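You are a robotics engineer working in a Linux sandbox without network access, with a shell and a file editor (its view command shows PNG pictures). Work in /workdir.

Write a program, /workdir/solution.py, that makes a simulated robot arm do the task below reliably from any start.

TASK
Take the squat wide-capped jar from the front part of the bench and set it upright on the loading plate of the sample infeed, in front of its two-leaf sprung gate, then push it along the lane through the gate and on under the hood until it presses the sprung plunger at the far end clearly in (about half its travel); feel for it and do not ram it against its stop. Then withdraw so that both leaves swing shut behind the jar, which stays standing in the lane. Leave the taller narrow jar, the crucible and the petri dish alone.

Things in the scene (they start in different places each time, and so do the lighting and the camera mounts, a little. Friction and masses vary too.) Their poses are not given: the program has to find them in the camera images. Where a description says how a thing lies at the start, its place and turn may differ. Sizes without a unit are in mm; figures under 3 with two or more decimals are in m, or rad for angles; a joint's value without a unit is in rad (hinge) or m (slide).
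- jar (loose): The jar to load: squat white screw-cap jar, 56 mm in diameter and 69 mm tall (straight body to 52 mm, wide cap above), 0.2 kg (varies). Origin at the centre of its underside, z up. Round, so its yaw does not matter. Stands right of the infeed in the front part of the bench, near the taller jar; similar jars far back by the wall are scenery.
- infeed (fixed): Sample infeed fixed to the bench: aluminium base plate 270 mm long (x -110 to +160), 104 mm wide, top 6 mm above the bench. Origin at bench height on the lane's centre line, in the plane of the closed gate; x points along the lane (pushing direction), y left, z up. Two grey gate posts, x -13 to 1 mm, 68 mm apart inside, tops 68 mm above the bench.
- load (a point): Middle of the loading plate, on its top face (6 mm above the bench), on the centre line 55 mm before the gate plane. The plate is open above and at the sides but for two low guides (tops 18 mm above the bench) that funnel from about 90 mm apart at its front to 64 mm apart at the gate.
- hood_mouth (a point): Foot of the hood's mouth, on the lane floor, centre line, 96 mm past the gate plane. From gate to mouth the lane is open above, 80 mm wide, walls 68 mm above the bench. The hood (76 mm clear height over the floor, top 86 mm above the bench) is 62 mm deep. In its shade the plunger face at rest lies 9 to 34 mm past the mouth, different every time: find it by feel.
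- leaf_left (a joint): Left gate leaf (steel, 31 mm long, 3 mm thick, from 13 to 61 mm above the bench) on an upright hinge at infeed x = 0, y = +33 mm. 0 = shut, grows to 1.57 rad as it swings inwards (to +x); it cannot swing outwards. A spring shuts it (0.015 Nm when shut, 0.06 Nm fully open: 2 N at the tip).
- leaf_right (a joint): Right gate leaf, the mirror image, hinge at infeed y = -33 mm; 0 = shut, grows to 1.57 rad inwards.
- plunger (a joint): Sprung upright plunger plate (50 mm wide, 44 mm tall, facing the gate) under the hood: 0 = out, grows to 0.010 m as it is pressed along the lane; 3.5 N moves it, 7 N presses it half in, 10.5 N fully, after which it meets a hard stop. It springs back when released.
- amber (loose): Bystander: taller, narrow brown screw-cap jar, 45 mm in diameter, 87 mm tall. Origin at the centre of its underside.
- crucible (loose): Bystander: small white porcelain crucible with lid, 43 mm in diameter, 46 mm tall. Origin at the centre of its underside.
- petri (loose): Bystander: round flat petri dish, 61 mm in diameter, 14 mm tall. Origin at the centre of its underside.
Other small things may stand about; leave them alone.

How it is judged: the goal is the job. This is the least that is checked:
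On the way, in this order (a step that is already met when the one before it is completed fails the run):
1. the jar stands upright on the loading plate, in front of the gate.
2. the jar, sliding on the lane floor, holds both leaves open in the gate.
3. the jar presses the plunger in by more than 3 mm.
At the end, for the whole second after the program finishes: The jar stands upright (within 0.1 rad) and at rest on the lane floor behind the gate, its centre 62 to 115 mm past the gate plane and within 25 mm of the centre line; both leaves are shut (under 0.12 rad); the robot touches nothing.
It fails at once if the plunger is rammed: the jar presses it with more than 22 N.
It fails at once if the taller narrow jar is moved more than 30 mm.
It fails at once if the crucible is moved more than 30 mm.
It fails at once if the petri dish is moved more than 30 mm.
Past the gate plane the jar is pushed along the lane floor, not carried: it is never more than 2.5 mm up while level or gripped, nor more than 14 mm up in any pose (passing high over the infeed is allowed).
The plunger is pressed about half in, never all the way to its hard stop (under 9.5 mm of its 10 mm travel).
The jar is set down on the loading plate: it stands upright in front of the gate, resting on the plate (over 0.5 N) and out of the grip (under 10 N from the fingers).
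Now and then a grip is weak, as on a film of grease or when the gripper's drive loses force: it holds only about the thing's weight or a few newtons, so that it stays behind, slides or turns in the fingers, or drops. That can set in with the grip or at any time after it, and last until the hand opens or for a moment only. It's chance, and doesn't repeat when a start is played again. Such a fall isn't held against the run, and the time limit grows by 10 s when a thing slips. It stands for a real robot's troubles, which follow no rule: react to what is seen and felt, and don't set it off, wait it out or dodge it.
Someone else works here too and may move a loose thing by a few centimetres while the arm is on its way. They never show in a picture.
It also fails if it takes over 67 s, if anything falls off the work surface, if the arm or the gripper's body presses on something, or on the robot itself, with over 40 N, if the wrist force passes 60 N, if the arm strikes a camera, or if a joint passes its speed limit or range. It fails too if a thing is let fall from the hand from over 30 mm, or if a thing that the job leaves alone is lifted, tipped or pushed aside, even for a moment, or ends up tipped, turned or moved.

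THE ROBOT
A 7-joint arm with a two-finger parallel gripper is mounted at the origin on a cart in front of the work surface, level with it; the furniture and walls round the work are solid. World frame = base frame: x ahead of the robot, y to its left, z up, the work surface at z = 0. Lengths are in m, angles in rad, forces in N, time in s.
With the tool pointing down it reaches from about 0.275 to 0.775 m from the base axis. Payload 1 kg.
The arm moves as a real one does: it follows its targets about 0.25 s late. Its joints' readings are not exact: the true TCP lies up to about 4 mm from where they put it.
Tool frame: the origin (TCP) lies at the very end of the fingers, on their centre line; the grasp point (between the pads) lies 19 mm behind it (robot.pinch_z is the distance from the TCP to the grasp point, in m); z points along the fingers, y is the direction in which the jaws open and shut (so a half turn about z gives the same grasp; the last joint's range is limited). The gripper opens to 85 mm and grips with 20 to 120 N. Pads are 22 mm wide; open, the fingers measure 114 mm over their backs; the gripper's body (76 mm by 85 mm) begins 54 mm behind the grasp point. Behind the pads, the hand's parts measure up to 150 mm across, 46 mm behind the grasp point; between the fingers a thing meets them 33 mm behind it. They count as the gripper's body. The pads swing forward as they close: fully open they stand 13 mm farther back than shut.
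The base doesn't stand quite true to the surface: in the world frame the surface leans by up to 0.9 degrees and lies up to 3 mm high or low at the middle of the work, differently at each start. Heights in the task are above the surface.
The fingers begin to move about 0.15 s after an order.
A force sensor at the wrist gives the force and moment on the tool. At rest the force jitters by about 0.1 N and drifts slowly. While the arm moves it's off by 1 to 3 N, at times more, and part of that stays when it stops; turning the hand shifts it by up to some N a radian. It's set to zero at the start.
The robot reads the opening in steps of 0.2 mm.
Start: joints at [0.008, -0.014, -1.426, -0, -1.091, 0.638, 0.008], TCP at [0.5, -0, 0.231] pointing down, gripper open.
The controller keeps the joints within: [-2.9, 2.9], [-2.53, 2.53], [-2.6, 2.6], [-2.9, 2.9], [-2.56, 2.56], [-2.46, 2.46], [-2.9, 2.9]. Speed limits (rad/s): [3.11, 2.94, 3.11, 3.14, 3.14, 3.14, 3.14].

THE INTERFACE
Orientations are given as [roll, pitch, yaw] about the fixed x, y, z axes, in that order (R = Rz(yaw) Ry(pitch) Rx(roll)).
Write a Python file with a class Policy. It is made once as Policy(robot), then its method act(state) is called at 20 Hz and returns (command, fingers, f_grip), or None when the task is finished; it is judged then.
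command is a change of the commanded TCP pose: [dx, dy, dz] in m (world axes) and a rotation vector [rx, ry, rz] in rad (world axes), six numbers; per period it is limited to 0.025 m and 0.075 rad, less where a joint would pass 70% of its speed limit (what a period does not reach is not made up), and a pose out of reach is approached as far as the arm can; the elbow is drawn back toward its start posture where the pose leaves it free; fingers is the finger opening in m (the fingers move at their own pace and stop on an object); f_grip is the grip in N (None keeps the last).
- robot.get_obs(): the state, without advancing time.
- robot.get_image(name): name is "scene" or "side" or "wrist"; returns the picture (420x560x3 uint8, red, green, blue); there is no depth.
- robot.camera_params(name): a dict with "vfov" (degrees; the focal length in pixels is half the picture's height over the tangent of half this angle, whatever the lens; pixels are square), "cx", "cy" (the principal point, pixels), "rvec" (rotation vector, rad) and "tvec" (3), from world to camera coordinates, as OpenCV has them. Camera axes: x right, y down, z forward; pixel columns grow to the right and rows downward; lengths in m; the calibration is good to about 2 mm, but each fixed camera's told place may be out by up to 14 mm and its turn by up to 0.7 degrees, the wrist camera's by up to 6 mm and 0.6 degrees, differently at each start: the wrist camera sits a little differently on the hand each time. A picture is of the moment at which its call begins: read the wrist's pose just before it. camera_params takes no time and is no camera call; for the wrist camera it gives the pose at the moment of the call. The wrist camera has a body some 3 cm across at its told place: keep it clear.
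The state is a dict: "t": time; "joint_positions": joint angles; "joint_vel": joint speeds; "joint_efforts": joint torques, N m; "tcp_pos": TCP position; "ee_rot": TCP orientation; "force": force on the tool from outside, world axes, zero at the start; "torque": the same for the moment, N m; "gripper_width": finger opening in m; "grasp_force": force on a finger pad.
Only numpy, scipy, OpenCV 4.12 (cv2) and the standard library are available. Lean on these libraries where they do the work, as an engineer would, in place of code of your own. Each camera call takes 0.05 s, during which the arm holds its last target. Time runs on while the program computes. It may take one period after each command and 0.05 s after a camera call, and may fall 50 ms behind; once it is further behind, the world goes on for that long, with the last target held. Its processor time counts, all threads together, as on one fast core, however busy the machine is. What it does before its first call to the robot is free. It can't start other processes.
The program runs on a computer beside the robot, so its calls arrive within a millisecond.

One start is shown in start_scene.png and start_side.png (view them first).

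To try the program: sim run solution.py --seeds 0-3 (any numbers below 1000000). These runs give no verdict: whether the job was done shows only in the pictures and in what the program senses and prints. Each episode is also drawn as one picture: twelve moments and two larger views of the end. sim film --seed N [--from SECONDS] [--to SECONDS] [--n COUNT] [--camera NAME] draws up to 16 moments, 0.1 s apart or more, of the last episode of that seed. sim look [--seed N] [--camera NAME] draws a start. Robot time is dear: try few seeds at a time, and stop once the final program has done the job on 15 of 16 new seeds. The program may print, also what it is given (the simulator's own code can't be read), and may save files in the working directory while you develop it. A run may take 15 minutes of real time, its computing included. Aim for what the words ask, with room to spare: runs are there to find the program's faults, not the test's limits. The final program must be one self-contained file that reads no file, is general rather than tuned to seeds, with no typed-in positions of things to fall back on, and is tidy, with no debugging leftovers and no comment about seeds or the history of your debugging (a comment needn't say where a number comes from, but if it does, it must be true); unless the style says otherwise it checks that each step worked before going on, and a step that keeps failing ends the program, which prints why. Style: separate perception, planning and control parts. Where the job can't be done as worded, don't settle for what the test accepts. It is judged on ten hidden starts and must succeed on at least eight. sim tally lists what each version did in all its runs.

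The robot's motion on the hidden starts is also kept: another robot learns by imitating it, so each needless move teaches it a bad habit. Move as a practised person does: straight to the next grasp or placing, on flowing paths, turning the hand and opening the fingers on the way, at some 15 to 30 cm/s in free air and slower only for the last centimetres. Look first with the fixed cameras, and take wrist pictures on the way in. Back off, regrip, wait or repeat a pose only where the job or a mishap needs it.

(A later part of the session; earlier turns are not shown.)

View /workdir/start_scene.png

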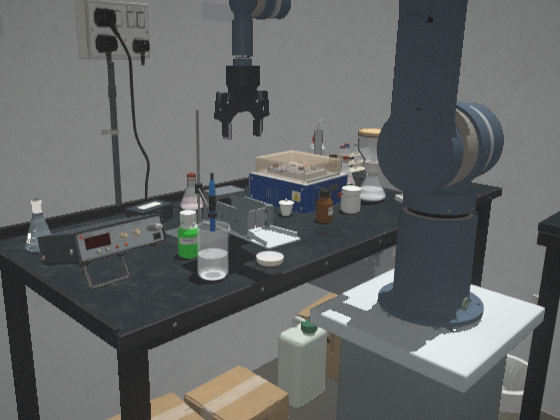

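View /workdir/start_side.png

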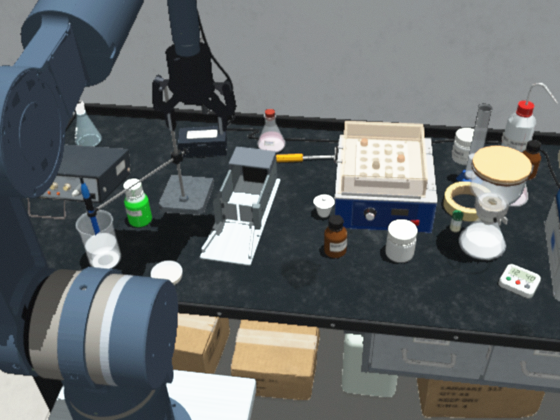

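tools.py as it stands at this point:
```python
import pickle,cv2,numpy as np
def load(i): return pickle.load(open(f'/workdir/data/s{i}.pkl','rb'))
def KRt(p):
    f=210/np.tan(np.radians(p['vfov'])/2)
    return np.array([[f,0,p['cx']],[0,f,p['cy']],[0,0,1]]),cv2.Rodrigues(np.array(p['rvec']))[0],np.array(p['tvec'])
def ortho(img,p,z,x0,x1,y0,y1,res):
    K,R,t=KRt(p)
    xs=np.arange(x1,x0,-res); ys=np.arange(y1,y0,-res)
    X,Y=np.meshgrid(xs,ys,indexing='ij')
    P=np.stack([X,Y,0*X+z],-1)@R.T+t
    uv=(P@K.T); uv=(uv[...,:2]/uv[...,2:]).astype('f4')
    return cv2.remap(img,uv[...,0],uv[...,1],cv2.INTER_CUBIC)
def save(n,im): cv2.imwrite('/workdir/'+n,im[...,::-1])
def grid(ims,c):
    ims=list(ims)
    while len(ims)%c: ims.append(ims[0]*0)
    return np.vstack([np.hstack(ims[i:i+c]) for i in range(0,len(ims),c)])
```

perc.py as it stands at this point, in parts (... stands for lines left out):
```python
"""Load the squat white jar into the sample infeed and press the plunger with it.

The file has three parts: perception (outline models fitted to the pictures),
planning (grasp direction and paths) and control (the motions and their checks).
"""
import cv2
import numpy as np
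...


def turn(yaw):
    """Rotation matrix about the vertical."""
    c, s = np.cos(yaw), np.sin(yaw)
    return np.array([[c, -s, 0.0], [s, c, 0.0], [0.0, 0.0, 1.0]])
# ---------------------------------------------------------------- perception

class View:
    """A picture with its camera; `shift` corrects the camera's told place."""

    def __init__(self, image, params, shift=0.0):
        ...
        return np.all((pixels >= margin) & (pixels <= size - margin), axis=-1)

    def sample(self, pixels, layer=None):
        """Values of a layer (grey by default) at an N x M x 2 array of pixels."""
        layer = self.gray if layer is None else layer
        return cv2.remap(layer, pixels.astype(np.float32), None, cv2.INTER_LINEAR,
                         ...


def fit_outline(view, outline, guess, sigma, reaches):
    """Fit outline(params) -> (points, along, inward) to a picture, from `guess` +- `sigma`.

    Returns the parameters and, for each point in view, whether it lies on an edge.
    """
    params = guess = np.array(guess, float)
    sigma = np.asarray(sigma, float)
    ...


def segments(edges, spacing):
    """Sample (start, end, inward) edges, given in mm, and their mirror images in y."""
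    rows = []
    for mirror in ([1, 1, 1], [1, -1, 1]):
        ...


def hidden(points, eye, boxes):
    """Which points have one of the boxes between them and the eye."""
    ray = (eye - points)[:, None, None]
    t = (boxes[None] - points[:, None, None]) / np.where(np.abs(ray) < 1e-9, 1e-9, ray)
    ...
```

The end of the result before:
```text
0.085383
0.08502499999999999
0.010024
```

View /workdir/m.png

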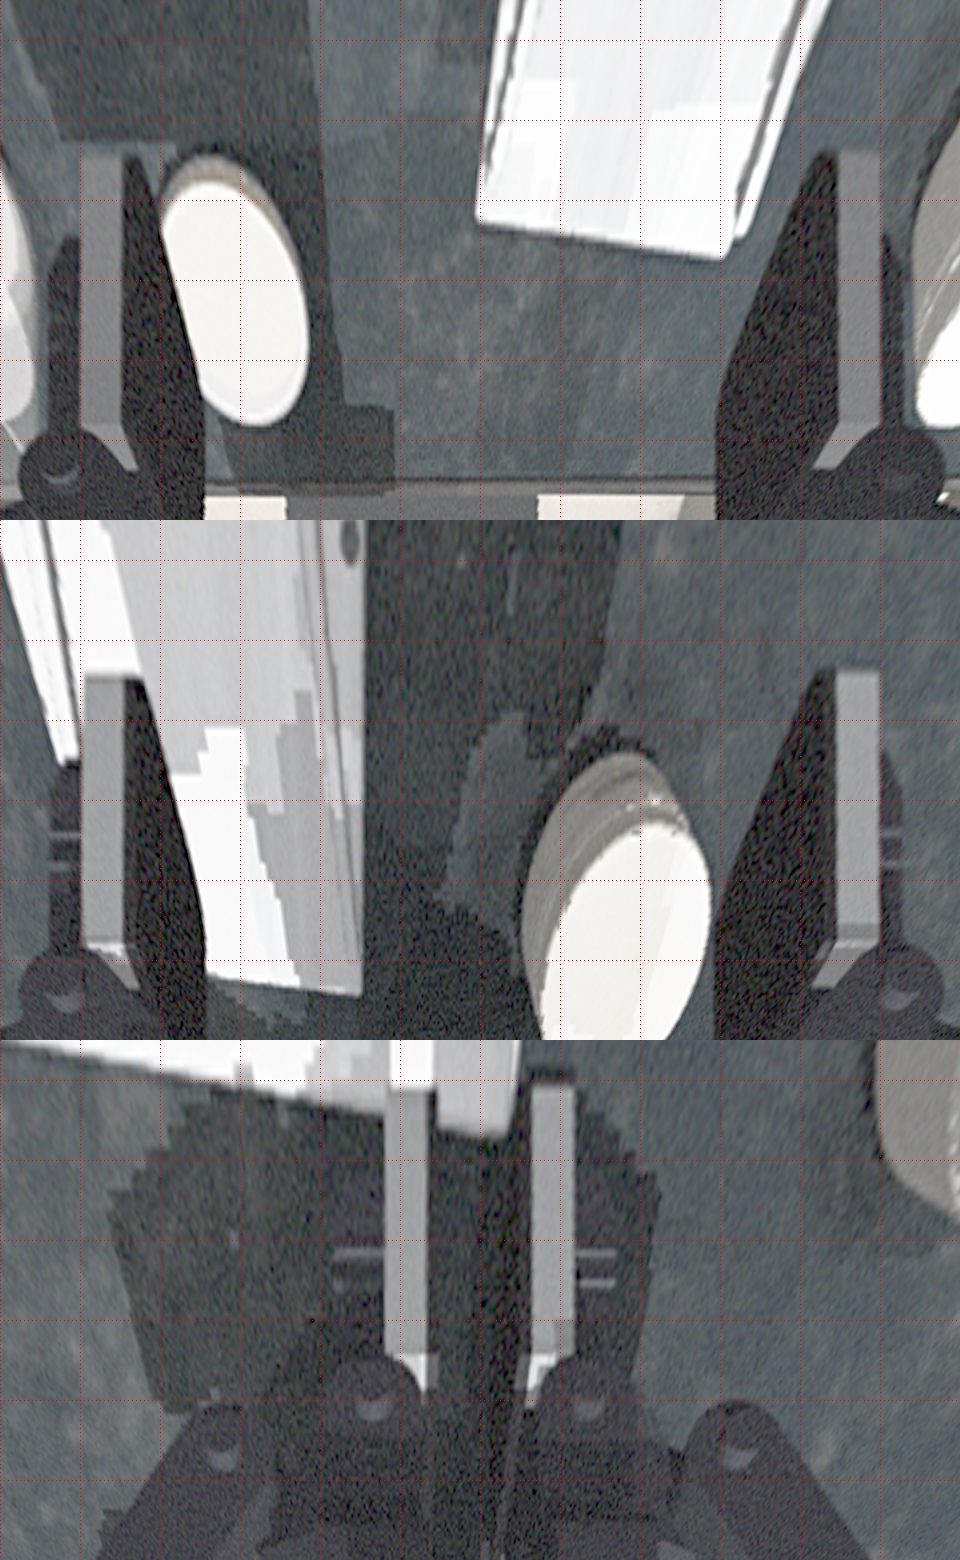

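```bash
cd /workdir; cat > solution.py <<'E'
"""Load the squat white jar into the sample infeed and press the plunger with it.

The file has three parts: perception (outline models fitted to the pictures),
planning (grasp direction and paths) and control (the motions and their checks).
"""
from collections import deque

import cv2
import numpy as np
from scipy.interpolate import BPoly
from scipy.ndimage import gaussian_filter1d
from scipy.spatial import cKDTree
from scipy.spatial.transform import Rotation

cv2.setNumThreads(1)

MM = 1e-3
PERIOD = 0.05
UP = np.array([0.0, 0.0, 1.0])

JAR_R, JAR_H, CAP_R = 28 * MM, 69 * MM, 27.2 * MM      # CAP_R: the flat of the cap
AMBER_R, AMBER_H = 22.5 * MM, 87 * MM
CRUCIBLE_R, CRUCIBLE_H = 21.5 * MM, 46 * MM
FLOOR = 6 * MM                      # lane floor above the bench
LOAD_X = -57 * MM                   # along the lane, from the gate plane
PLUNGER_X = (105 * MM, 130 * MM)    # where the plunger face may lie at rest


class Failure(Exception):
    """A step that cannot be completed; ends the program."""


def turn(yaw):
    """Rotation matrix about the vertical."""
    c, s = np.cos(yaw), np.sin(yaw)
    return np.array([[c, -s, 0.0], [s, c, 0.0], [0.0, 0.0, 1.0]])


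def norm(v):
    return np.linalg.norm(v, axis=-1)


def unit(v):
    return v / np.maximum(norm(v), 1e-12)[..., None]


def grid(xs, ys, zs=0.0):
    return np.stack(np.meshgrid(xs, ys, zs, indexing="ij"), axis=-1).reshape(-1, 3)


def patch(centre, half, step):
    """Level square grid of points about a centre."""
    span = np.arange(-half, half + step / 2, step)
    return centre + grid(span, span)


def ring(count):
    """Level unit vectors all round."""
    angle = np.linspace(0, 2 * np.pi, count, endpoint=False)
    return np.stack([np.cos(angle), np.sin(angle), np.zeros(count)], axis=1)


def cylinder(base, radius, height):
    """Points on the wall of an upright cylinder."""
    levels = np.linspace(0, height, 9)[:, None, None] * UP
    return (base + radius * ring(20) + levels).reshape(-1, 3)


# ---------------------------------------------------------------- perception

def segments(edges, spacing):
    """Sample (start, end, inward) edges, given in mm, and their mirror images in y."""
    rows = []
    for mirror in ([1, 1, 1], [1, -1, 1]):
        for edge in edges:
            start, end, inward = np.array(edge, float) * mirror
            count = max(int(norm(end - start) / spacing), 1)
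            for u in (np.arange(count) + 0.5) / count:
                rows.append([(start + u * (end - start)) * MM, unit(end - start), inward])
    return np.array(rows).transpose(1, 0, 2)


# Edges of the infeed's upward faces, which are lighter than what is seen beside them.
PLATE_EDGES = [((-110, 0, 6), (-110, 50, 6), (1, 0, 0)), ((-108, 52, 6), (-24, 52, 6), (0, -1, 0))]
HOOD_EDGES = [((98, 44.7, 86), (156, 44.7, 86), (0, -1, 0)), ((160, 0, 86), (160, 42, 86), (-1, 0, 0))]
LANE_EDGES = [((4, 52, 6), (156, 52, 6), (0, -1, 0)), ((6, 44.8, 68), (90, 44.8, 68), (0, -1, 0)),
              ((-12, 48.7, 68), (0, 48.7, 68), (0, -1, 0))]
INFEED_COARSE = segments(PLATE_EDGES + HOOD_EDGES, 20)
INFEED_FINE = segments(PLATE_EDGES + HOOD_EDGES + LANE_EDGES, 4)
# Its walls, posts and hood as boxes (low corner, high corner).
INFEED_BOXES = MM * np.array([[(0, 40, 0), (96, 44.8, 68)], [(0, -44.8, 0), (96, -40, 68)],
                              [(-13, 34, 0), (1, 48.7, 68)], [(-13, -48.7, 0), (1, -34, 68)],
                              [(96, -44.7, 0), (160, 44.7, 86)]])
# The grey strip on the camera's side of each fully open pad, in the tool frame.
PAD_EDGES = segments([((11, 44.6, -16), (11, 44.6, -46), (0, 1, 0)),
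                      ((11, 50, -25), (11, 50, -46), (0, -1, 0))], 2.5)
PAD_EDGES = np.hstack([PAD_EDGES, segments([((11, 45.5, -13.9), (11, 49, -13.9), (0, 0, -1)),
                                            ((7.2, 45.3, -48.2), (7.2, 47.5, -48.2), (1, 0, 0))], 0.6)])


class View:
    """A picture with its camera; `shift` corrects the camera's told place."""

    def __init__(self, image, params, shift=0.0):
        self.image = image
        self.focal = image.shape[0] / 2 / np.tan(np.radians(params["vfov"]) / 2)
        self.centre = np.array([params["cx"], params["cy"]])
        self.rot = cv2.Rodrigues(np.asarray(params["rvec"], float))[0]
        self.eye = -self.rot.T @ np.asarray(params["tvec"], float) + shift
        gray = cv2.cvtColor(image, cv2.COLOR_RGB2GRAY).astype(np.float32)
        self.gray = cv2.GaussianBlur(gray, (0, 0), 0.8)

    def project(self, points):
        cam = ((points - self.eye).reshape(-1, 3) @ self.rot.T).reshape(np.shape(points))
        return self.focal * cam[..., :2] / np.maximum(cam[..., 2:], 1e-3) + self.centre

    def covers(self, pixels, margin=0):
        size = np.array(self.gray.shape[::-1]) - 1
        return np.all((pixels >= margin) & (pixels <= size - margin), axis=-1)

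    def sample(self, pixels, layer=None):
        """Values of a layer (grey by default) at an N x M x 2 array of pixels."""
        layer = self.gray if layer is None else layer
        return cv2.remap(layer, pixels.astype(np.float32), None, cv2.INTER_LINEAR,
                         borderMode=cv2.BORDER_REPLICATE)

    def contrast(self, inside, outside):
        """For each of N outlines, up to 1: how surely it is lighter inside than outside."""
        a, b = (self.sample(self.project(p)) + 15 for p in (inside, outside))
        return np.clip(np.log(a / b) / 0.5, -0.5, 1).mean(axis=1)

    def lit(self, spots, offsets, level):
        """Those spots round which all the offset points are lighter than `level`."""
        return spots[self.sample(self.project(spots[:, None] + offsets)).min(axis=1) > level]

    def bench_level(self, spots):
        """Grey level of the dark bench, which fills most of the ground round the spots."""
        return float(np.percentile(self.sample(self.project(spots[:, None])), 35))

    def facing(self, spots, offsets):
        """Offsets given as (towards the camera, across, up), placed at each spot."""
        near = unit((self.eye - spots) * [1, 1, 0])
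        axes = np.stack([near, np.cross(UP, near), np.broadcast_to(UP, near.shape)], axis=1)
        return spots[:, None] + offsets @ axes


def match_edges(view, points, along, inward, reach):
    """Look across an outline, up to `reach` pixels, for steps up in brightness towards `inward`.

    Returns the pixels found, the outline's normals in the picture, and which points found one.
    """
    pixels = view.project(points)
    tangent = unit(view.project(points + MM * along) - pixels)
    normal = tangent[:, ::-1] * [-1, 1]
    normal *= np.sign(np.sum(normal * (view.project(points + MM * inward) - pixels), axis=1))[:, None]
    steps = np.arange(-reach - 2, reach + 3)
    lines = pixels[:, None] + steps[:, None] * normal[:, None]
    profile = sum(view.sample(lines + k * tangent[:, None]) for k in (-1.2, 0, 1.2)) / 3
    slope = (profile[:, 2:] - profile[:, :-2]) / 2
    left, mid, right = slope[:, :-2], slope[:, 1:-1], slope[:, 2:]
    strength = mid / (profile[:, :-4] + 25) * ((mid >= left) & (mid >= right) & (mid > 2.5))
    best = np.argmax(np.minimum(strength, 0.3) * (1 - 0.5 * (steps[2:-2] / reach) ** 2), axis=1)
    pick = np.arange(len(points)), best
    bend = np.minimum(left[pick] - 2 * mid[pick] + right[pick], -1e-6)
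    offset = steps[2:-2][best] + np.clip((left[pick] - right[pick]) / (2 * bend), -1, 1)
    found = (strength[pick] > 0.02) & view.covers(pixels, 4)
    return pixels + offset[:, None] * normal, normal, found


def fit_outline(view, outline, guess, sigma, reaches):
    """Fit outline(params) -> (points, along, inward) to a picture, from `guess` +- `sigma`.

    Returns the parameters and, for each outline point, whether it lies on an edge.
    """
    params = guess = np.array(guess, float)
    sigma = np.asarray(sigma, float)
    for reach in reaches:
        points, along, inward = outline(params)
        target, normal, found = match_edges(view, points, along, inward, reach)
        pixels = view.project(points)
        gap = np.sum((pixels - target) * normal, axis=1)
        moved = [view.project(outline(params + 0.01 * d)[0]) for d in np.diag(sigma)]
        jac = np.stack([100 * np.sum((m - pixels) * normal, axis=1) for m in moved], axis=1)
        step = np.zeros(len(sigma))
        for scale in np.geomspace(2 * reach, 1.0, 6):       # reweighted to shed stray edges
            weight = found / (1 + ((gap + jac @ step) / scale) ** 2) ** 2
            step = -np.linalg.solve(jac.T * weight @ jac + np.eye(len(sigma)),
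                                    jac.T * weight @ gap + (params - guess) / sigma)
        params = params + step * sigma
    return params, found & (np.abs(gap + jac @ step) < 1.3)


def find_mount_error(view, tcp, tool):
    """How far the wrist camera sits from its told place (tool axes), judged by the open pads."""
    points, along, inward = PAD_EDGES @ tool.T
    span = np.arange(-7.5, 7.6, 1.25) * MM
    shifts = grid(span, span, span[::2]) @ tool.T
    score = view.contrast(*(tcp + points + k * MM * inward - shifts[:, None] for k in (1, -1)))
    shift, on_edge = fit_outline(view, lambda s: (tcp + points - s, along, inward),
                                 shifts[score.argmax()], [3 * MM] * 3, (5, 3))
    return shift @ tool if on_edge.mean() > 0.4 else np.zeros(3)


def hidden(points, eye, boxes):
    """Which points have one of the boxes between them and the eye."""
    ray = (eye - points)[:, None, None]
    t = (boxes[None] - points[:, None, None]) / np.where(np.abs(ray) < 1e-9, 1e-9, ray)
    enter, leave = t.min(axis=2).max(axis=2), t.max(axis=2).min(axis=2)
    return np.any((enter < leave) & (leave > 0.01), axis=1)


def fit_infeed(view, pose, sigma, reaches):
    """Refine the infeed's pose (x, y, z, yaw); None unless both its sides are well seen."""
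    eye = (view.eye - pose[:3]) @ turn(pose[3])
    model = INFEED_FINE[:, ~hidden(INFEED_FINE[0] + 0.5 * MM * UP, eye, INFEED_BOXES)]

    def outline(p):
        points, along, inward = model @ turn(p[3]).T
        return points + p[:3], along, inward

    pose, on_edge = fit_outline(view, outline, pose, sigma, reaches)
    sides = [np.sum(on_edge & (model[2, :, 1] == sign)) for sign in (1, -1)]
    return pose if min(sides) >= 12 else None


def find_infeed(view, origins, yaws, level):
    """The infeed's pose, starting from the origin and yaw at which its outline stands out best."""
    points, _, inward = INFEED_COARSE
    plate = grid([-90 * MM, -60 * MM, -30 * MM], [-20 * MM, 20 * MM], FLOOR)
    best, pose = 0.4, None
    for yaw in yaws:
        rot = turn(yaw)
        spots = view.lit(origins, plate @ rot.T, level)
        if len(spots):
            score = view.contrast(*(spots[:, None] + (points + k * MM * inward) @ rot.T for k in (6, -6)))
            if score.max() > best:
                best, pose = score.max(), np.r_[spots[score.argmax()], yaw]
    return None if pose is None else fit_infeed(view, pose, [0.01, 0.01, 0.002, 0.05], (8, 4, 3))


def find_white(view, spots, radius, height, level, with_body):
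    """The spot on which a white upright round thing of this size best fits the picture, or None."""
    spots = view.lit(spots, height * UP + 0.6 * radius * ring(5), level)
    if not len(spots):
        return None
    rim = ring(20)
    lift = np.full((len(rim), 1), height)
    if with_body:       # add the sides and the near half of the foot
        sides = [[0, 1, 0], [0, -1, 0]] * 4
        foot = rim[rim[:, 0] > 0.1]
        lift = np.r_[lift, np.repeat([0.1, 0.3, 0.5, 0.7], 2)[:, None] * height, 0 * foot[:, :1]]
        rim = np.vstack([rim, sides, foot])
    score = view.contrast(*(view.facing(spots, (radius + k * MM) * rim + lift * UP) for k in (-4, 4)))
    return spots[score.argmax()] if score.max() > 0.5 else None


def fit_jar(view, base, reaches):
    """Refine where the jar stands from the rim of its cap; None if too little of the rim is seen."""
    rim = ring(60)
    base, on_edge = fit_outline(view, lambda b: (b + JAR_H * UP + CAP_R * rim, np.cross(UP, rim), -rim),
                                base, [8 * MM] * 3, reaches)
    return base if on_edge.mean() > 0.55 else None


def find_amber(view, spots):
    """The spot on which the brown jar best fits the picture, or None."""
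    red, green, blue = cv2.split(cv2.blur(view.image, (3, 3)).astype(np.float32))
    brown = ((red > 1.3 * green + 4) & (red > 1.6 * blue + 4) & (green > blue)).astype(np.float32)
    spots = spots[view.sample(view.project(spots[:, None] + grid(0, 0, [0.01, 0.03, 0.05])), brown).any(axis=1)]
    if not len(spots):
        return None
    rim = ring(12)
    wall = np.vstack([(AMBER_R - 3 * MM) * rim[rim[:, 0] > -0.1] + z * MM * UP for z in (3, 18, 33, 48, 55)])
    beside = np.vstack([(AMBER_R + 4 * MM) * rim[rim[:, 0] > 0.1],
                        grid(0, [-AMBER_R - 4 * MM, AMBER_R + 4 * MM], [0.015, 0.03, 0.045])])
    inside, outside = (view.sample(view.project(view.facing(spots, p)), brown).mean(axis=1)
                       for p in (wall, beside))
    score = inside - 2 * outside
    return spots[score > score.max() - 0.03].mean(axis=0) if score.max() > 0.4 else None


def find_scenery(view, spots, known, level):
    """Points filling whatever else may stand on the spots: each column as high as no bench shows."""
    colour = cv2.blur(view.image, (3, 3)).astype(np.float32)
    mask = ((view.gray > level) | (np.ptp(colour, axis=2) > 35)).astype(np.uint8)
    mask = cv2.morphologyEx(mask, cv2.MORPH_CLOSE, np.ones((9, 9), np.uint8))
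    for points in known:
        hull = cv2.convexHull(view.project(points).round().astype(np.int32))
        cv2.fillConvexPoly(mask, hull, 0)
        cv2.polylines(mask, [hull], True, 0, 9)
    columns = spots[:, None] + grid(0, 0, np.arange(0, 0.22, 0.015))
    solid = np.cumprod(view.sample(view.project(columns), mask), axis=1) > 0
    return columns[solid & (columns[..., 2] > 0.02)]


class Scene:
    """What the cameras have told so far. Places are those of the things' undersides."""

    def __init__(self, robot):
        self.robot = robot
        self.mount_error = np.zeros(3)
        self.side_error = np.zeros(3)
        self.infeed = self.jar = self.amber = self.crucible = self.scenery = None

    def wrist_view(self):
        """A wrist picture, with the TCP and the tool's axes at its moment."""
        state = self.robot.get_obs()
        params = self.robot.camera_params("wrist")
        tool = Rotation.from_euler("xyz", state["ee_rot"]).as_matrix()
        view = View(self.robot.get_image("wrist"), params, tool @ self.mount_error)
        view.tcp, view.tool = np.array(state["tcp_pos"]), tool
        return view

    def side_view(self):
        return View(self.robot.get_image("side"), self.robot.camera_params("side"), self.side_error)

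    def survey(self):
        """Find everything with the side camera, and tie it to the wrist camera by the infeed."""
        side, wrist = self.side_view(), self.wrist_view()
        self.mount_error = find_mount_error(wrist, wrist.tcp, wrist.tool)
        wrist.eye += wrist.tool @ self.mount_error
        bench = grid(np.arange(0.3, 0.7, 0.008), np.arange(-0.4, 0.3, 0.008))
        level = 1.5 * side.bench_level(bench)
        rough = find_infeed(side, bench, np.arange(-0.6, 0.61, 0.1), level)
        if rough is None:
            raise Failure("the side camera does not show the infeed")
        near = patch(rough[:3] * [1, 1, 0], 0.042, 0.006)
        self.infeed = find_infeed(wrist, near, rough[3:], 0)
        if self.infeed is None:
            self.infeed = rough
        self.side_error = self.infeed[:3] - rough[:3]
        side.eye += self.side_error

        front = self.front_of_bench()
        self.jar = find_white(side, front, JAR_R, JAR_H, level, with_body=True)
        if self.jar is None:
            raise Failure("the side camera does not show the jar")
        self.amber = find_amber(side, front)
        others = front[norm(front - self.jar) > JAR_R + CRUCIBLE_R]
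        self.crucible = find_white(side, others, CRUCIBLE_R, CRUCIBLE_H, level, with_body=False)
        infeed = self.from_lane(MM * np.vstack([grid([-110, 160], [-52, 52], [0, 18]),
                                                grid([-13, 160], [-49, 49], 86)]))
        known = [cylinder(self.jar, JAR_R, JAR_H), infeed] + self.bystanders()
        self.scenery = find_scenery(side, self.front_of_bench(0.01), known, 1.5 * level)

    def front_of_bench(self, step=0.004):
        """Spots right of the infeed, from the bench's front to about as far back as the hood."""
        x, y, z, _ = self.infeed
        return grid(np.arange(0.3, x + 0.12, step), np.arange(-0.66, y - 0.05, step), z)

    def track_infeed(self, view):
        pose = fit_infeed(view, self.infeed, [1.5 * MM, 2 * MM, 2 * MM, 0.005], (8, 3))
        if pose is not None:
            self.infeed = pose

    def track_jar(self, view, reach=0.07):
        """Look for the standing jar within `reach` of where it was; True if it is seen."""
        base = fit_jar(view, self.jar, (8, 4, 3))
        if base is None:
            spots = patch(self.jar, reach, 0.004)
            spot = find_white(view, spots, JAR_R, JAR_H, 70, with_body=False)
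            base = None if spot is None else fit_jar(view, spot, (12, 6, 3))
        if base is None or not -0.015 < base[2] - self.infeed[2] < 0.025:
            return False
        self.jar = base
        return True

    def track_bystanders(self, view):
        """Follow the brown jar and the crucible while they are in full view, clear of the fingers."""
        def in_view(base):
            pixels = view.project(cylinder(base, AMBER_R, 0.05))
            return view.covers(pixels).all() and pixels[:, 1].max() < 0.78 * view.gray.shape[0]

        if self.amber is not None:
            spot = find_amber(view, patch(self.amber, 0.06, 0.003))
            if spot is not None and in_view(spot):
                self.amber = spot
        if self.crucible is not None:
            spots = patch(self.crucible, 0.06, 0.004)
            spots = spots[norm((spots - self.jar)[:, :2]) > JAR_R + CRUCIBLE_R]
            spot = find_white(view, spots, CRUCIBLE_R, CRUCIBLE_H, 70, with_body=False)
            if spot is not None and in_view(spot):
                self.crucible = spot

    def bystanders(self):
        things = (self.amber, AMBER_R, AMBER_H), (self.crucible, CRUCIBLE_R, CRUCIBLE_H)
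        return [cylinder(*thing) for thing in things if thing[0] is not None]

    def obstacles(self):
        """Points on everything that the hand and the carried jar must stay clear of."""
        boxes = [grid(*(np.linspace(a, b, int((b - a) / 0.01) + 2) for a, b in box.T)) for box in INFEED_BOXES]
        return np.vstack([self.scenery, self.from_lane(np.vstack(boxes))] + self.bystanders())

    def from_lane(self, points):
        return np.asarray(points, float) @ turn(self.infeed[3]).T + self.infeed[:3]

    def to_lane(self, points):
        return (points - self.infeed[:3]) @ turn(self.infeed[3])


# ------------------------------------------------------------------ planning

# The fingers point 20 degrees forward of straight down all through the job, so that
# when pushing, their tips meet the jar low down before the knuckles meet its cap.
TILT = np.radians(20)
HOLD = MM * np.array([8, 0, 30])    # TCP from the held jar's underside (x: the hand's heading)
OPEN, RELEASED, PUSHING = 76 * MM, 70 * MM, 16 * MM     # finger openings
PUSH_HEIGHT = FLOOR + 30 * MM       # of the TCP: the knuckles just clear the gate posts
PUSH_LEAD = 36.5 * MM               # the pushed jar's centre ahead of the TCP
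CARRY_HEIGHTS = (48 * MM, 115 * MM)     # round the bystanders, or else over them
SPEED, ACCELERATION, TURN_RATE = 0.24, 0.7, 0.7


def hand_rotation(yaw, tilt=TILT):
    return Rotation.from_euler("xyz", [np.pi, -tilt, yaw])


def hand_spheres(opening, holding):
    """Spheres covering the hand (and the jar it holds), from the jar's underside, for yaw 0."""
    half = opening / MM / 2
    side = [(0, half + 3, -18, 12), (0, half + 4, -36, 12), (0, half + 16, -60, 18), (0, 52, -85, 20)]
    balls = MM * np.array(side + [(x, -y, z, r) for x, y, z, r in side]
                          + [(0, 0, -115, 52), (0, 0, -170, 50), (72, -11, -142, 24)])
    balls[:, :3] = HOLD + hand_rotation(0).apply(balls[:, :3])
    jar = [(0, 0, z * MM, JAR_R) for z in (4, 28, 55)]
    return np.vstack([balls, jar]) if holding else balls


def clearance(tree, spheres, places, yaws):
    """Gap between the obstacles and the spheres, for places (... x N x 3) at N yaws."""
    offsets = np.array([spheres[:, :3] @ turn(yaw).T for yaw in yaws])
    gaps = [tree.query(places + offsets[:, k], distance_upper_bound=radius + 0.03)[0] - radius
            for k, radius in enumerate(spheres[:, 3])]
    return np.minimum(np.min(gaps, axis=0), 0.03)


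def plan_grasp_yaw(scene, preferred):
    """The heading nearest the preferred one at which the open hand has room round the jar."""
    yaws = preferred + np.arange(-15, 16) * 0.1
    yaws = yaws[(yaws > -1.7) & (yaws < 1.0)]
    gap = clearance(cKDTree(scene.obstacles()), hand_spheres(OPEN, False), scene.jar, yaws)
    best = np.argmax(np.minimum(gap, 0.016) - 0.008 * np.abs(yaws - preferred))
    if gap[best] < -3 * MM:
        raise Failure("there is no room for the fingers round the jar")
    return yaws[best]


def ease(u):
    u = np.clip(u, 0, 1)
    return u * u * (3 - 2 * u)


def plan_carry(scene, yaw):
    """The shortest roomy curve for the jar, from above where it stands to above the loading plate."""
    start, goal = scene.jar, scene.from_lane([LOAD_X, 0, 0])
    across = np.cross(UP, unit(goal - start))
    bulges = np.arange(-5, 6) * 0.03
    controls = np.array([[start, start + k * (goal - start) + a * across,
                          goal - k * (goal - start) + b * across, goal]
                         for k in (0.05, 0.33) for a in bulges for b in bulges if a * b >= 0])
    bezier = BPoly(controls.transpose(1, 0, 2)[:, None], [0, 1])
    u = np.linspace(0, 1, 60)
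    curves = bezier(u).transpose(1, 0, 2)
    lengths = norm(np.diff(curves, axis=1)).sum(axis=1)
    yaws = yaw + (scene.infeed[3] - yaw) * ease(u)
    tree, spheres = cKDTree(scene.obstacles()), hand_spheres(2 * JAR_R, True)
    for height in CARRY_HEIGHTS:
        gap = clearance(tree, spheres, curves[:, 2::4] + height * UP, yaws[2::4])
        best = np.argmin(lengths + 12 * np.maximum(0.018 - gap.min(axis=1), 0))
        if gap[best].min() > 8 * MM:
            break
    return curves[best] + height * UP


class Path:
    """A timed path through corners, rounded off, with the hand turning on the way.

    `speed` gives the speed limit for the distance still to go. The hand's (yaw, tilt) goes
    from angles[0] to angles[1], and holds still for the first and last `steady` distances.
    """

    def __init__(self, corners, angles, speed, rounding=0.0, steady=(0.0, 0.0), start_speed=0.0):
        corners = np.array(corners)
        marks = np.r_[0, np.cumsum(norm(np.diff(corners, axis=0)) + 1e-9)]
        s, ds = np.linspace(0, marks[-1], max(int(marks[-1] / MM), 4), retstep=True)
        points = np.stack([np.interp(s, marks, c) for c in corners.T], axis=1)
        if rounding:
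            pad = len(s) - 1
            padded = np.pad(points, ((pad, pad), (0, 0)), "reflect", reflect_type="odd")
            points = gaussian_filter1d(padded, min(rounding / ds, pad / 4), axis=0)[pad:-pad]
        first, last = np.minimum(steady, s[-1] / 3)
        share = ease((s - first) / (s[-1] - first - last))[:, None]
        angles = np.add(angles[0], share * np.subtract(angles[1], angles[0]))

        steps = np.maximum(norm(np.diff(points, axis=0)), 1e-9)
        stride = np.r_[steps, steps[-1]]
        bend = norm(np.gradient(unit(np.gradient(points, axis=0)), axis=0)) / stride
        twist = norm(np.gradient(angles, axis=0)) / stride
        v = np.minimum(np.sqrt(ACCELERATION / (bend + 1e-9)), TURN_RATE / (twist + 1e-9))
        v = np.minimum(v, speed(s[-1] - s))
        v[0], v[-1] = min(v[0], start_speed), 0.0
        gain = 2 * ACCELERATION * np.r_[0, np.cumsum(steps)]
        v2 = np.minimum.accumulate(v ** 2 - gain) + gain
        v2 = np.minimum.accumulate((v2 + gain)[::-1])[::-1] - gain
        self.speeds = np.sqrt(np.maximum(v2, 1e-10))
        self.times = np.r_[0, np.cumsum(2 * steps / (self.speeds[1:] + self.speeds[:-1]))]
        self.poses = np.hstack([points, angles])
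        self.duration = self.times[-1]

    def at(self, t):
        """Place, (yaw, tilt) and speed at a time."""
        pose = np.array([np.interp(t, self.times, column) for column in self.poses.T])
        return pose[:3], pose[3:], np.interp(t, self.times, self.speeds)


def landing(top, final, rate=3.0):
    """Speed limit that eases from `top` down to `final` at the end of a path."""
    return lambda to_go: np.minimum(top, final + rate * to_go)


# ------------------------------------------------------------------- control

GRIP = 40.0
ATTEMPTS = 4
LOOK_EVERY = 0.2
PRESS = 5 * MM


class Arm:
    """Keeps the commanded pose and turns targets into commands. Its motions are generators."""

    def __init__(self, robot, state):
        self.robot, self.state = robot, state
        self.place = np.array(state["tcp_pos"])
        self.rotation = Rotation.from_euler("xyz", state["ee_rot"])
        _, pitch, yaw = state["ee_rot"]
        self.angles = np.array([yaw, -pitch])
        self.speed = 0.0
        self.opening = state["gripper_width"]
        self.forces = deque(maxlen=8)

    def sense(self, state):
        self.state = state
        self.forces.append(np.array(state["force"]))

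    @property
    def tcp(self):
        return np.array(self.state["tcp_pos"])

    @property
    def force(self):
        return self.forces[-1]

    def usual_force(self):
        """The force over the last few periods, the newest left out."""
        return np.median(list(self.forces)[:-2] or self.forces, axis=0)

    def now(self):
        return self.robot.get_obs()["t"]

    def command(self, place=None, angles=None):
        """One period's command towards a pose (by default the one last commanded)."""
        if angles is not None:
            self.angles = angles
        move = np.zeros(3) if place is None else place - self.place
        spin = (hand_rotation(*self.angles) * self.rotation.inv()).as_rotvec()
        move *= min(1, 0.0245 / (norm(move) + 1e-12))
        spin *= min(1, 0.07 / (norm(spin) + 1e-12))
        self.place = self.place + move
        self.rotation = Rotation.from_rotvec(spin) * self.rotation
        return np.r_[move, spin], self.opening, GRIP

    def follow(self, path, watch=None, correction=None):
        """Run along a path, blending in correction(); ends early with whatever watch() reports."""
        t, clock, offset = 0.0, self.now() - PERIOD, np.zeros(3)
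        while True:
            event = watch and watch()
            if event:
                return event
            now = self.now()
            dt, clock = min(now - clock, 2 * PERIOD), now
            t += dt
            lack = np.zeros(3) if correction is None else correction() - offset
            offset = offset + lack * min(1, dt / 0.15)
            place, angles, self.speed = path.at(t)
            yield self.command(place + offset, angles)
            if t >= path.duration and norm(lack) < MM:
                self.speed = 0.0
                return None

    def move(self, corners, speed, rounding=0.0, watch=None):
        """Go through the corners without turning the hand."""
        path = Path([self.place, *corners], [self.angles] * 2, speed, rounding)
        return (yield from self.follow(path, watch))

    def wait(self, done, timeout):
        """Hold still until done(); False if the time runs out first."""
        self.speed, end = 0.0, self.now() + timeout
        while not done():
            if self.now() > end:
                return False
            yield self.command()
        return True

    def arrive(self, within):
        return (yield from self.wait(lambda: norm(self.tcp - self.place) < within, 1.0))

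    def halt(self):
        """Take back the part of the command that the arm has not yet followed."""
        stop, self.speed = self.tcp, 0.0
        while norm(self.place - stop) > 1e-6:
            yield self.command(stop)


class Job:
    """The steps of the task, each with its check."""

    def __init__(self, robot, arm):
        self.arm, self.scene = arm, Scene(robot)
        self.next_look = 0.0
        self.hang = None        # the held jar's underside from the TCP, in the hand's heading

    def run(self):
        self.scene.survey()
        for _ in range(ATTEMPTS):
            trouble = (yield from self.reach()) or (yield from self.grip()) or (yield from self.carry())
            if not trouble:
                break
            print(f"{trouble}; picking it up again")
            yield from self.let_go_and_look()
        else:
            raise Failure(f"the jar did not get to the loading plate: {trouble}")
        yield from self.get_behind()
        yield from self.push()
        yield from self.withdraw()

    def glance(self):
        """A wrist picture if one is due."""
        now = self.arm.now()
        if now < self.next_look:
            return None
        self.next_look = now + LOOK_EVERY - 0.01
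        return self.scene.wrist_view()

    def reach(self):
        """Bring the open hand down round the jar, following it if it is moved meanwhile."""
        arm, scene = self.arm, self.scene
        arm.opening = OPEN
        yaw, seen = scene.infeed[3], False

        def watch():
            nonlocal seen
            if arm.force[2] - arm.usual_force()[2] > 10:
                return "touched"
            view = self.glance()
            if view is None:
                return None
            seen = scene.track_jar(view)
            scene.track_bystanders(view)
            if norm((scene.jar - jar)[:2]) > 12 * MM or abs(plan_grasp_yaw(scene, yaw) - yaw) > 0.25:
                return "moved"
            return None

        for _ in range(3 * ATTEMPTS):
            jar, yaw = scene.jar, plan_grasp_yaw(scene, yaw)
            goal = jar + turn(yaw) @ HOLD
            gap = norm((goal - arm.place)[:2])
            above = jar[2] + np.interp(gap, [0.03, 0.2], [0.105, 0.15])
            corners = [np.r_[goal[:2], above], goal]
            if arm.place[2] < jar[2] + 0.095:
                corners.insert(0, np.r_[arm.place[:2], above])
            path = Path([arm.place, *corners], [arm.angles, (yaw, TILT)], landing(SPEED, 0.04),
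                        rounding=(above - jar[2] - 0.08) / 2.3, steady=(0, 0.06), start_speed=arm.speed)
            event = yield from arm.follow(path, watch, lambda: scene.jar - jar)
            if event == "touched":
                yield from arm.halt()
                return "the fingers touched something above the jar"
            if event is None:
                yield from arm.arrive(7 * MM)
                return None if seen else "the jar is not where it was seen"
        raise Failure("the jar does not stay in one place")

    def grip(self):
        arm, scene = self.arm, self.scene
        arm.opening = 0.0
        yield arm.command()
        self.route = plan_carry(scene, arm.angles[0])
        gripped = yield from arm.wait(lambda: arm.state["grasp_force"] > GRIP / 2, 1.0)
        if not gripped or abs(arm.state["gripper_width"] - 2 * JAR_R) > 5 * MM:
            return "the fingers did not close firmly on the jar"
        view = scene.wrist_view()
        scene.track_jar(view)
        self.hang = (scene.jar - view.tcp) @ turn(arm.angles[0])
        return None

    def watch_load(self):
        """Follow the jar in the fingers and the infeed ahead; reports a slip."""
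        arm, scene = self.arm, self.scene
        if arm.state["gripper_width"] < 2 * JAR_R - 8 * MM:
            return "the jar slipped out of the fingers"
        view = self.glance()
        if view is not None:
            heading = turn(np.arctan2(view.tool[1, 0], view.tool[0, 0]))
            scene.jar = view.tcp + heading @ self.hang
            base = fit_jar(view, scene.jar, (14, 6, 3))
            if base is not None:
                scene.jar, self.hang = base, (base - view.tcp) @ heading
            if norm(self.hang + HOLD) > 15 * MM:
                return "the jar slid in the fingers"
            scene.track_infeed(view)
        return None

    def carry(self):
        """Lift the jar, take it to the loading plate and lower it until it is felt to stand."""
        arm, scene = self.arm, self.scene
        yaws = arm.angles[0], scene.infeed[3]

        def hover():
            return scene.from_lane(np.array([LOAD_X, 0, FLOOR + 2 * MM]) - self.hang)

        share = ease(np.linspace(0, 1, len(self.route)))
        curve = self.route - [turn(yaw) @ self.hang for yaw in yaws[0] + share * (yaws[1] - yaws[0])]
        goal = hover()
        path = Path([arm.place, *curve, goal], [arm.angles, (yaws[1], TILT)], landing(0.22, 0.02, 4.0),
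                    rounding=10 * MM, steady=(0.04, 0.04))
        trouble = yield from arm.follow(path, self.watch_load, lambda: hover() - goal)
        return trouble or (yield from self.set_down(12 * MM))

    def set_down(self, depth):
        """Creep down, by `depth` at most, until the jar is felt to stand."""
        arm = self.arm
        floor = arm.place[2] - depth
        while arm.force[2] - arm.usual_force()[2] < 3.0:
            if arm.state["gripper_width"] < 2 * JAR_R - 8 * MM:
                return "the jar slipped out of the fingers"
            if arm.place[2] < floor:
                return "the jar was not felt to stand"
            yield arm.command(arm.place - 0.008 * PERIOD * UP)
        yield from arm.halt()
        return None

    def let_go_and_look(self):
        """After a mishap: open the hand, rise clear and find the jar again."""
        arm, scene = self.arm, self.scene
        yield from arm.halt()
        arm.opening = OPEN
        yield from arm.wait(lambda: arm.state["gripper_width"] > RELEASED, 1.0)
        yield from arm.move([np.r_[arm.place[:2], scene.infeed[2] + 0.14]], landing(SPEED, 0.1))
        yield from arm.arrive(15 * MM)
        scene.jar = np.r_[scene.jar[:2], scene.infeed[2]]
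        if not scene.track_jar(scene.wrist_view(), 0.15):
            raise Failure("the jar is not seen standing upright anywhere")

    def get_behind(self):
        """Let go of the jar and draw the fingers back behind it, closing them to a pusher."""
        arm, scene = self.arm, self.scene
        jar = scene.to_lane(arm.tcp) + self.hang
        arm.opening = RELEASED
        if not (yield from arm.wait(lambda: arm.state["gripper_width"] > 2 * JAR_R + 3 * MM, 1.0)):
            raise Failure("the fingers do not open")

        def close_in():
            behind = jar[0] - scene.to_lane(arm.tcp)[0] - 10 * MM
            chord = 2 * np.sqrt(max((RELEASED / 2) ** 2 - max(behind, 0) ** 2, 0))
            arm.opening = chord if behind < JAR_R else PUSHING
            return arm.state["gripper_width"] < PUSHING + 15 * MM

        goal = scene.from_lane([jar[0] - PUSH_LEAD - 10 * MM, jar[1], PUSH_HEIGHT])
        yield from arm.move([goal], landing(0.15, 0.06), watch=lambda: close_in() and None)
        view = scene.wrist_view()
        scene.jar = scene.from_lane(jar)
        scene.track_infeed(view)
        scene.track_jar(view)
        if not (yield from arm.wait(close_in, 1.5)):
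            raise Failure("the fingers do not close behind the jar")

    def push(self):
        """Push the jar through the gate, feel for the plunger and press it half in."""
        arm, scene = self.arm, self.scene
        ahead = turn(scene.infeed[3])[:, 0]
        first, last = (x - JAR_R - PUSH_LEAD for x in PLUNGER_X)
        end = last + 10 * MM
        corners = scene.from_lane([[-70 * MM, 0, PUSH_HEIGHT], [end, 0, PUSH_HEIGHT]])
        creep = end - first + 4 * MM
        contact = None

        def feel():
            nonlocal contact
            push = (arm.usual_force() - arm.force) @ ahead
            x = scene.to_lane(arm.tcp)[0]
            if norm(arm.force) > 15:
                return "jammed"
            if x > first - 7 * MM and push > 2.5:
                contact = arm.tcp
                return "contact"
            return None

        event = yield from arm.move(corners, lambda to_go: np.clip(0.015 + 3 * (to_go - creep), 0.015, 0.1),
                                    rounding=5 * MM, watch=feel)
        if event != "contact":
            yield from arm.halt()
            raise Failure(f"the plunger was not felt: {event}")
        yield from arm.move([arm.place + ahead * (PRESS - (arm.place - contact) @ ahead)], landing(0.015, 0.015))
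        yield from arm.wait(lambda: False, 0.8)

    def withdraw(self):
        """Ease off the plunger, so that it does not fling the jar back, and rise out of the lane."""
        arm, scene = self.arm, self.scene
        x = scene.to_lane(arm.place)[0]
        corners = scene.from_lane([[x - 12 * MM, 0, PUSH_HEIGHT], [x - 35 * MM, 0, PUSH_HEIGHT + 75 * MM]])
        yield from arm.move(corners, lambda to_go: np.clip(0.03 + 8 * (0.082 - to_go), 0.03, 0.2), rounding=3 * MM)
        yield from arm.arrive(3 * MM)
        scene.jar = scene.from_lane([x + PUSH_LEAD - PRESS, 0, FLOOR])
        scene.track_jar(scene.wrist_view())


class Policy:
    def __init__(self, robot):
        self.robot = robot
        self.arm = self.job = self.steps = None

    def act(self, state):
        if self.arm is None:
            self.arm = Arm(self.robot, state)
            self.job = Job(self.robot, self.arm)
            self.steps = self.job.run()
        self.arm.sense(state)
        try:
            return next(self.steps, None)
        except Failure as failure:
            print(f"Stopped: {failure}")
            return None
E
cat > t3.py <<'E'
from tools import load,save,pickle
import tools,time
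from solution import *
import solution as S
np.set_printoptions(precision=4,suppress=True,linewidth=200)
class Fake:
    def __init__(s,d): s.d=d
    def get_obs(s): return s.d['st']
    def camera_params(s,n): return s.d[n+'_p']
    def get_image(s,n): return s.d[n]
def draw(v,pts,k=2,col=(255,0,0),im=None):
    if im is None: im=cv2.resize((255*(v.image/255.)**.7).astype('u1'),None,fx=k,fy=k,interpolation=cv2.INTER_CUBIC)
    for u in v.project(pts):
        u=((u+.5)*k-.5).round().astype(int)
        if 0<=u[0]<im.shape[1] and 0<=u[1]<im.shape[0]: im[u[1],u[0]]=col
    return im
if __name__=='__main__':
  o=[];M=[]
  for i in range(24):
    sc=Scene(Fake(load(i))); t=time.process_time(); sc.survey(); t1=time.process_time()
    yaw=plan_grasp_yaw(sc,sc.infeed[3]); t2=time.process_time(); r=plan_carry(sc,yaw); t3=time.process_time()
    tree=cKDTree(sc.obstacles())
    g=clearance(tree,hand_spheres(OPEN,False),sc.jar,[yaw]); g2=clearance(tree,hand_spheres(.056,True),r,yaw+(sc.infeed[3]-yaw)*ease(np.linspace(0,1,60))).min()
    print(i,(sc.mount_error*1e3).round(1),sc.infeed,sc.jar[:2],sc.amber[:2],None if sc.crucible is None else sc.crucible[:2],round(yaw,2),g,round(g2,4),r[:,0].min().round(3),r[30,2].round(3),np.array([t1-t,t2-t1,t3-t2]).round(3))
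    M.append(sc.mount_error)
    v=sc.side_view(); im=draw(v,cylinder(sc.jar,JAR_R,JAR_H),1)
    draw(v,np.vstack(sc.bystanders()),1,(0,255,0),im); draw(v,sc.scenery[sc.scenery[:,2]<.035]*[1,1,0],1,(255,0,255),im); draw(v,r*[1,1,0],1,(255,255,0),im)
    o.append(im[130:330,190:560])
  print(np.mean(M,0)*1e3,np.std(M,0)*1e3)
  save('m.png',tools.grid(o,5))
E
python3 t3.py
```

View /workdir/m.png

```text
0 [3.2 3.5 3. ] [ 0.4802 -0.1127 -0.0037  0.1399] [ 0.452 -0.46 ] [ 0.456 -0.292] [ 0.572 -0.232] 0.14 [0.0275] 0.0233 0.379 0.044 [0.239 0.004 0.046]
1 [ 4.  -2.6  3.1] [ 0.4971 -0.0639  0.0004 -0.1502] [ 0.432 -0.3  ] [ 0.426 -0.204] [ 0.568 -0.232] -0.75 [0.0165] 0.0181 0.353 0.048 [0.202 0.005 0.065]
2 [ 5.5 -1.1  1.5] [ 0.5145 -0.0665 -0.003  -0.1345] [ 0.46  -0.296] [ 0.476 -0.432] [ 0.576 -0.236] -0.13 [0.03] 0.0206 0.445 0.045 [0.223 0.007 0.081]
3 [ 0.5 -0.8  4.3] [ 0.5143 -0.0812 -0.0049  0.0165] [ 0.404 -0.48 ] [ 0.402 -0.28 ] [ 0.564 -0.232] 0.02 [0.03] 0.0188 0.404 0.043 [0.316 0.008 0.045]
4 [-3.1 -1.8 -4. ] [ 0.5067 -0.1172 -0.001  -0.0432] [ 0.46  -0.324] [ 0.466 -0.42 ] [ 0.564 -0.236] -0.24 [0.0156] 0.0228 0.44 0.047 [0.196 0.003 0.036]
5 [-0.3 -0.7 -3. ] [ 0.5292 -0.0565 -0.0028 -0.124 ] [ 0.444 -0.224] [ 0.466 -0.44 ] [ 0.572 -0.228] -0.12 [0.03] 0.0266 0.444 0.045 [0.252 0.008 0.057]
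6 [ 0.9 -2.4  6.3] [ 0.5045 -0.0834 -0.0027 -0.1059] [ 0.44  -0.252] [ 0.44   -0.4387] [ 0.568 -0.212] -0.11 [0.03] 0.0247 0.432 0.045 [0.255 0.007 0.081]
7 [0.9 1.2 3.3] [ 0.4832 -0.0795 -0.0021 -0.085 ] [ 0.396 -0.216] [ 0.438 -0.408] [ 0.576 -0.232] -0.08 [0.03] 0.0201 0.396 0.046 [0.211 0.003 0.029]
8 [ 1.  -2.8  3.8] [ 0.4861 -0.1126 -0.0059  0.08  ] [ 0.416 -0.488] [ 0.426 -0.312] [ 0.56  -0.232] 0.08 [0.03] 0.0205 0.355 0.042 [0.187 0.002 0.025]
9 [2.4 1.9 3.8] [ 0.5235 -0.12   -0.0043  0.0797] [ 0.424 -0.388] [ 0.448 -0.256] [ 0.564 -0.236] 0.08 [0.03] 0.0197 0.377 0.044 [0.241 0.007 0.064]
10 [ 4.4  3.2 -1.1] [ 0.5283 -0.1323 -0.0022 -0.105 ] [ 0.396 -0.416] [ 0.454 -0.24 ] [ 0.56  -0.232] -0.1 [0.03] 0.0219 0.379 0.046 [0.251 0.003 0.096]
11 [ 5.7 -1.9  0.5] [ 0.5054 -0.1138 -0.0054  0.1003] [ 0.424 -0.356] [ 0.4467 -0.4533] [ 0.576 -0.232] 0.0 [0.0154] 0.0221 0.424 0.043 [0.206 0.003 0.041]
12 [-1.  -0.1  5.6] [ 0.475  -0.0954 -0.005  -0.1086] [ 0.448 -0.484] [ 0.445 -0.239] [ 0.568 -0.208] -0.11 [0.03] 0.0203 0.374 0.043 [0.187 0.003 0.041]
13 [ 1.1 -3.3  4.8] [ 0.5001 -0.0912 -0.0035 -0.1211] [ 0.46 -0.38] [ 0.4227 -0.2307] [ 0.564 -0.236] -0.12 [0.03] 0.0206 0.351 0.045 [0.242 0.007 0.08 ]
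14 [ 3.6 -2.   3. ] [ 0.5422 -0.1141 -0.0043  0.0987] [ 0.448 -0.44 ] [ 0.458 -0.248] [ 0.568 -0.232] 0.1 [0.03] 0.0194 0.388 0.044 [0.297 0.007 0.091]
15 [-0.2  5.   5.7] [ 0.5324 -0.0708 -0.0058  0.08  ] [ 0.4   -0.184] [ 0.466 -0.42 ] [ 0.56  -0.232] 0.08 [0.03] 0.0277 0.4 0.042 [0.255 0.006 0.055]
16 [-2.5  0.8  6.4] [ 0.5012 -0.0831 -0.0022 -0.0541] [ 0.408 -0.352] [ 0.434 -0.272] [ 0.572 -0.236] 0.25 [0.0183] 0.0193 0.361 0.046 [0.229 0.003 0.032]
17 [4.  0.7 5.5] [ 0.5478 -0.0868 -0.0029  0.0191] [ 0.428 -0.232] [ 0.446 -0.428] [ 0.56  -0.236] 0.02 [0.03] 0.0263 0.428 0.045 [0.257 0.003 0.069]
18 [ 4.4 -1.2  6.3] [ 0.4702 -0.1119 -0.0034 -0.1437] [ 0.428 -0.476] [ 0.464 -0.238] [ 0.572 -0.232] -0.14 [0.03] 0.0211 0.392 0.045 [0.22  0.003 0.043]
19 [2.7 2.8 2.3] [ 0.5189 -0.1061 -0.0029  0.0448] [ 0.46  -0.308] [ 0.494 -0.384] [ 0.58  -0.232] -0.16 [0.0181] 0.0179 0.46 0.045 [0.253 0.007 0.073]
20 [ 0.5 -0.8  4.1] [ 0.4815 -0.0876 -0.0047 -0.1309] [ 0.42  -0.288] [ 0.484 -0.228] [ 0.564 -0.232] -0.13 [0.0258] 0.019 0.41 0.043 [0.221 0.003 0.031]
21 [-1.  -0.5  3.8] [ 0.4841 -0.053  -0.0044 -0.0908] [ 0.416 -0.172] [ 0.452 -0.44 ] [ 0.548 -0.204] -0.09 [0.03] 0.0276 0.41 0.044 [0.212 0.003 0.024]
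22 [ 3.1 -1.3  0.1] [ 0.4969 -0.0622 -0.0063  0.021 ] [ 0.464 -0.172] [ 0.406 -0.444] [ 0.536 -0.22 ] 0.02 [0.0162] 0.0263 0.428 0.042 [0.23  0.003 0.034]
23 [ 2.2 -0.9  7.2] [ 0.513  -0.0583 -0.0019 -0.1222] [ 0.4   -0.388] [ 0.462 -0.288] [ 0.572 -0.232] -0.12 [0.03] 0.0189 0.389 0.046 [0.228 0.007 0.074]
[ 1.7518 -0.2089  3.1847] [2.3653 2.1355 2.8719]
```

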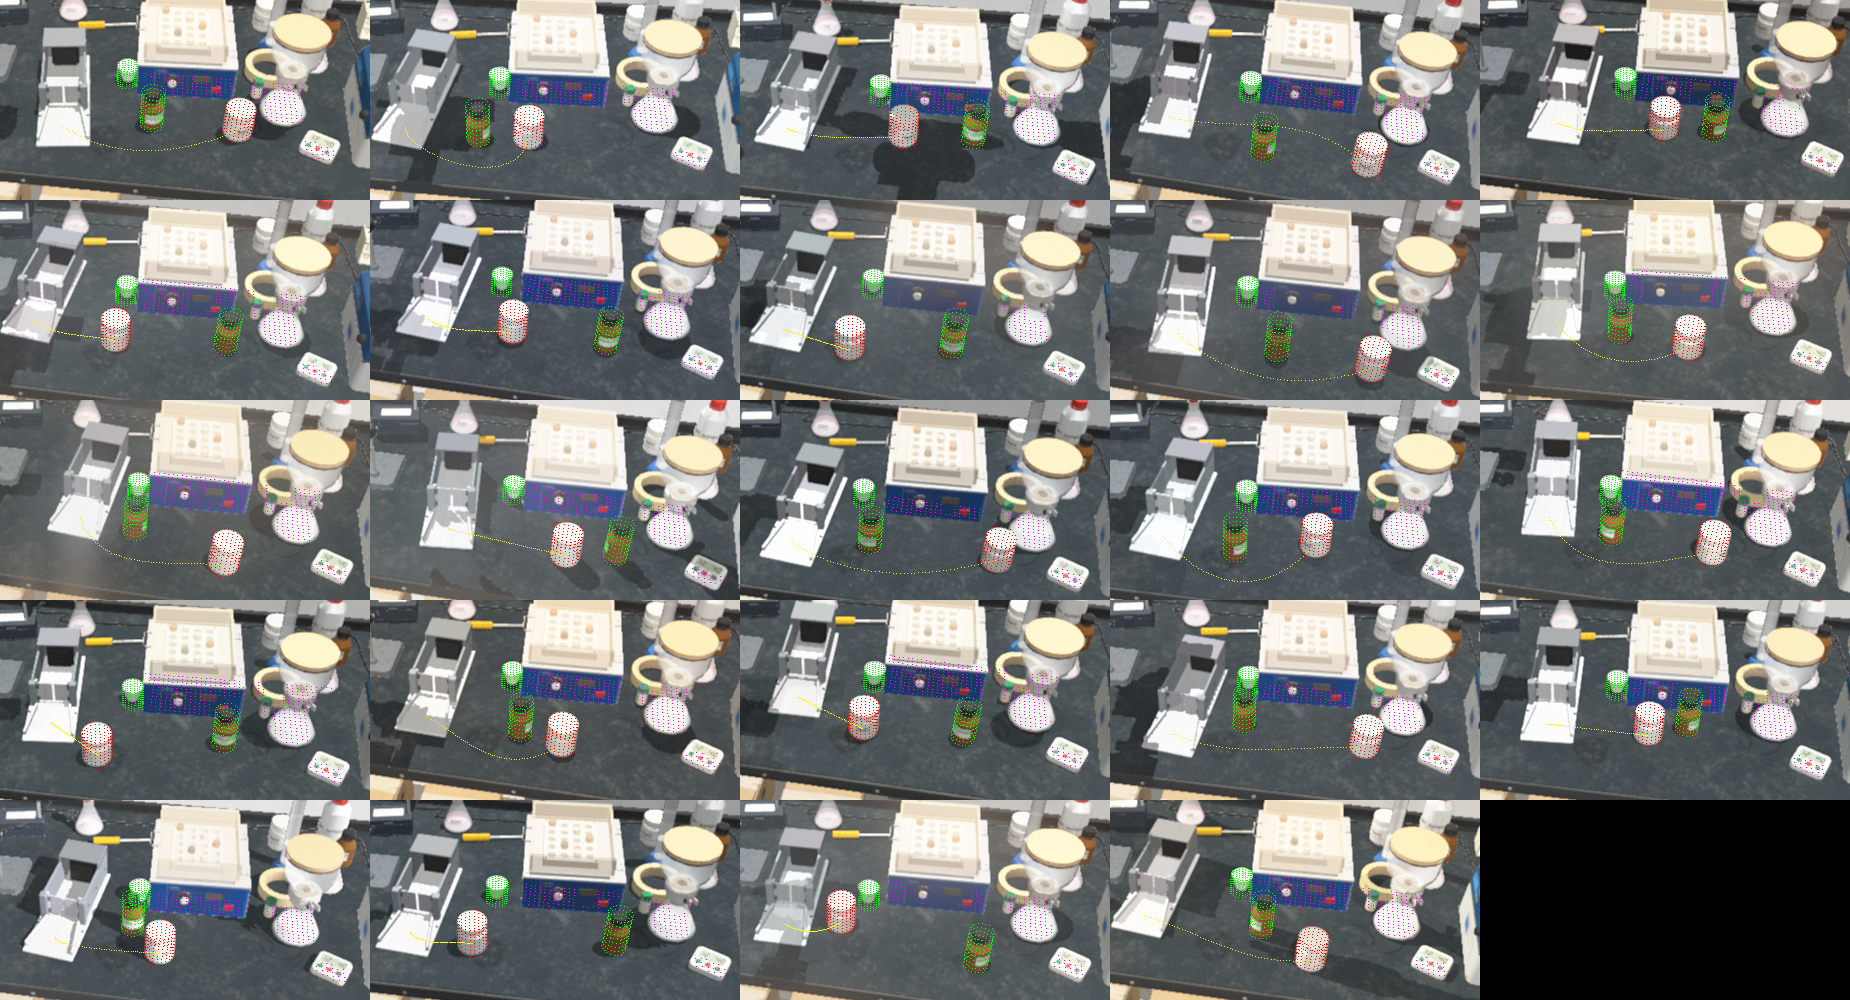

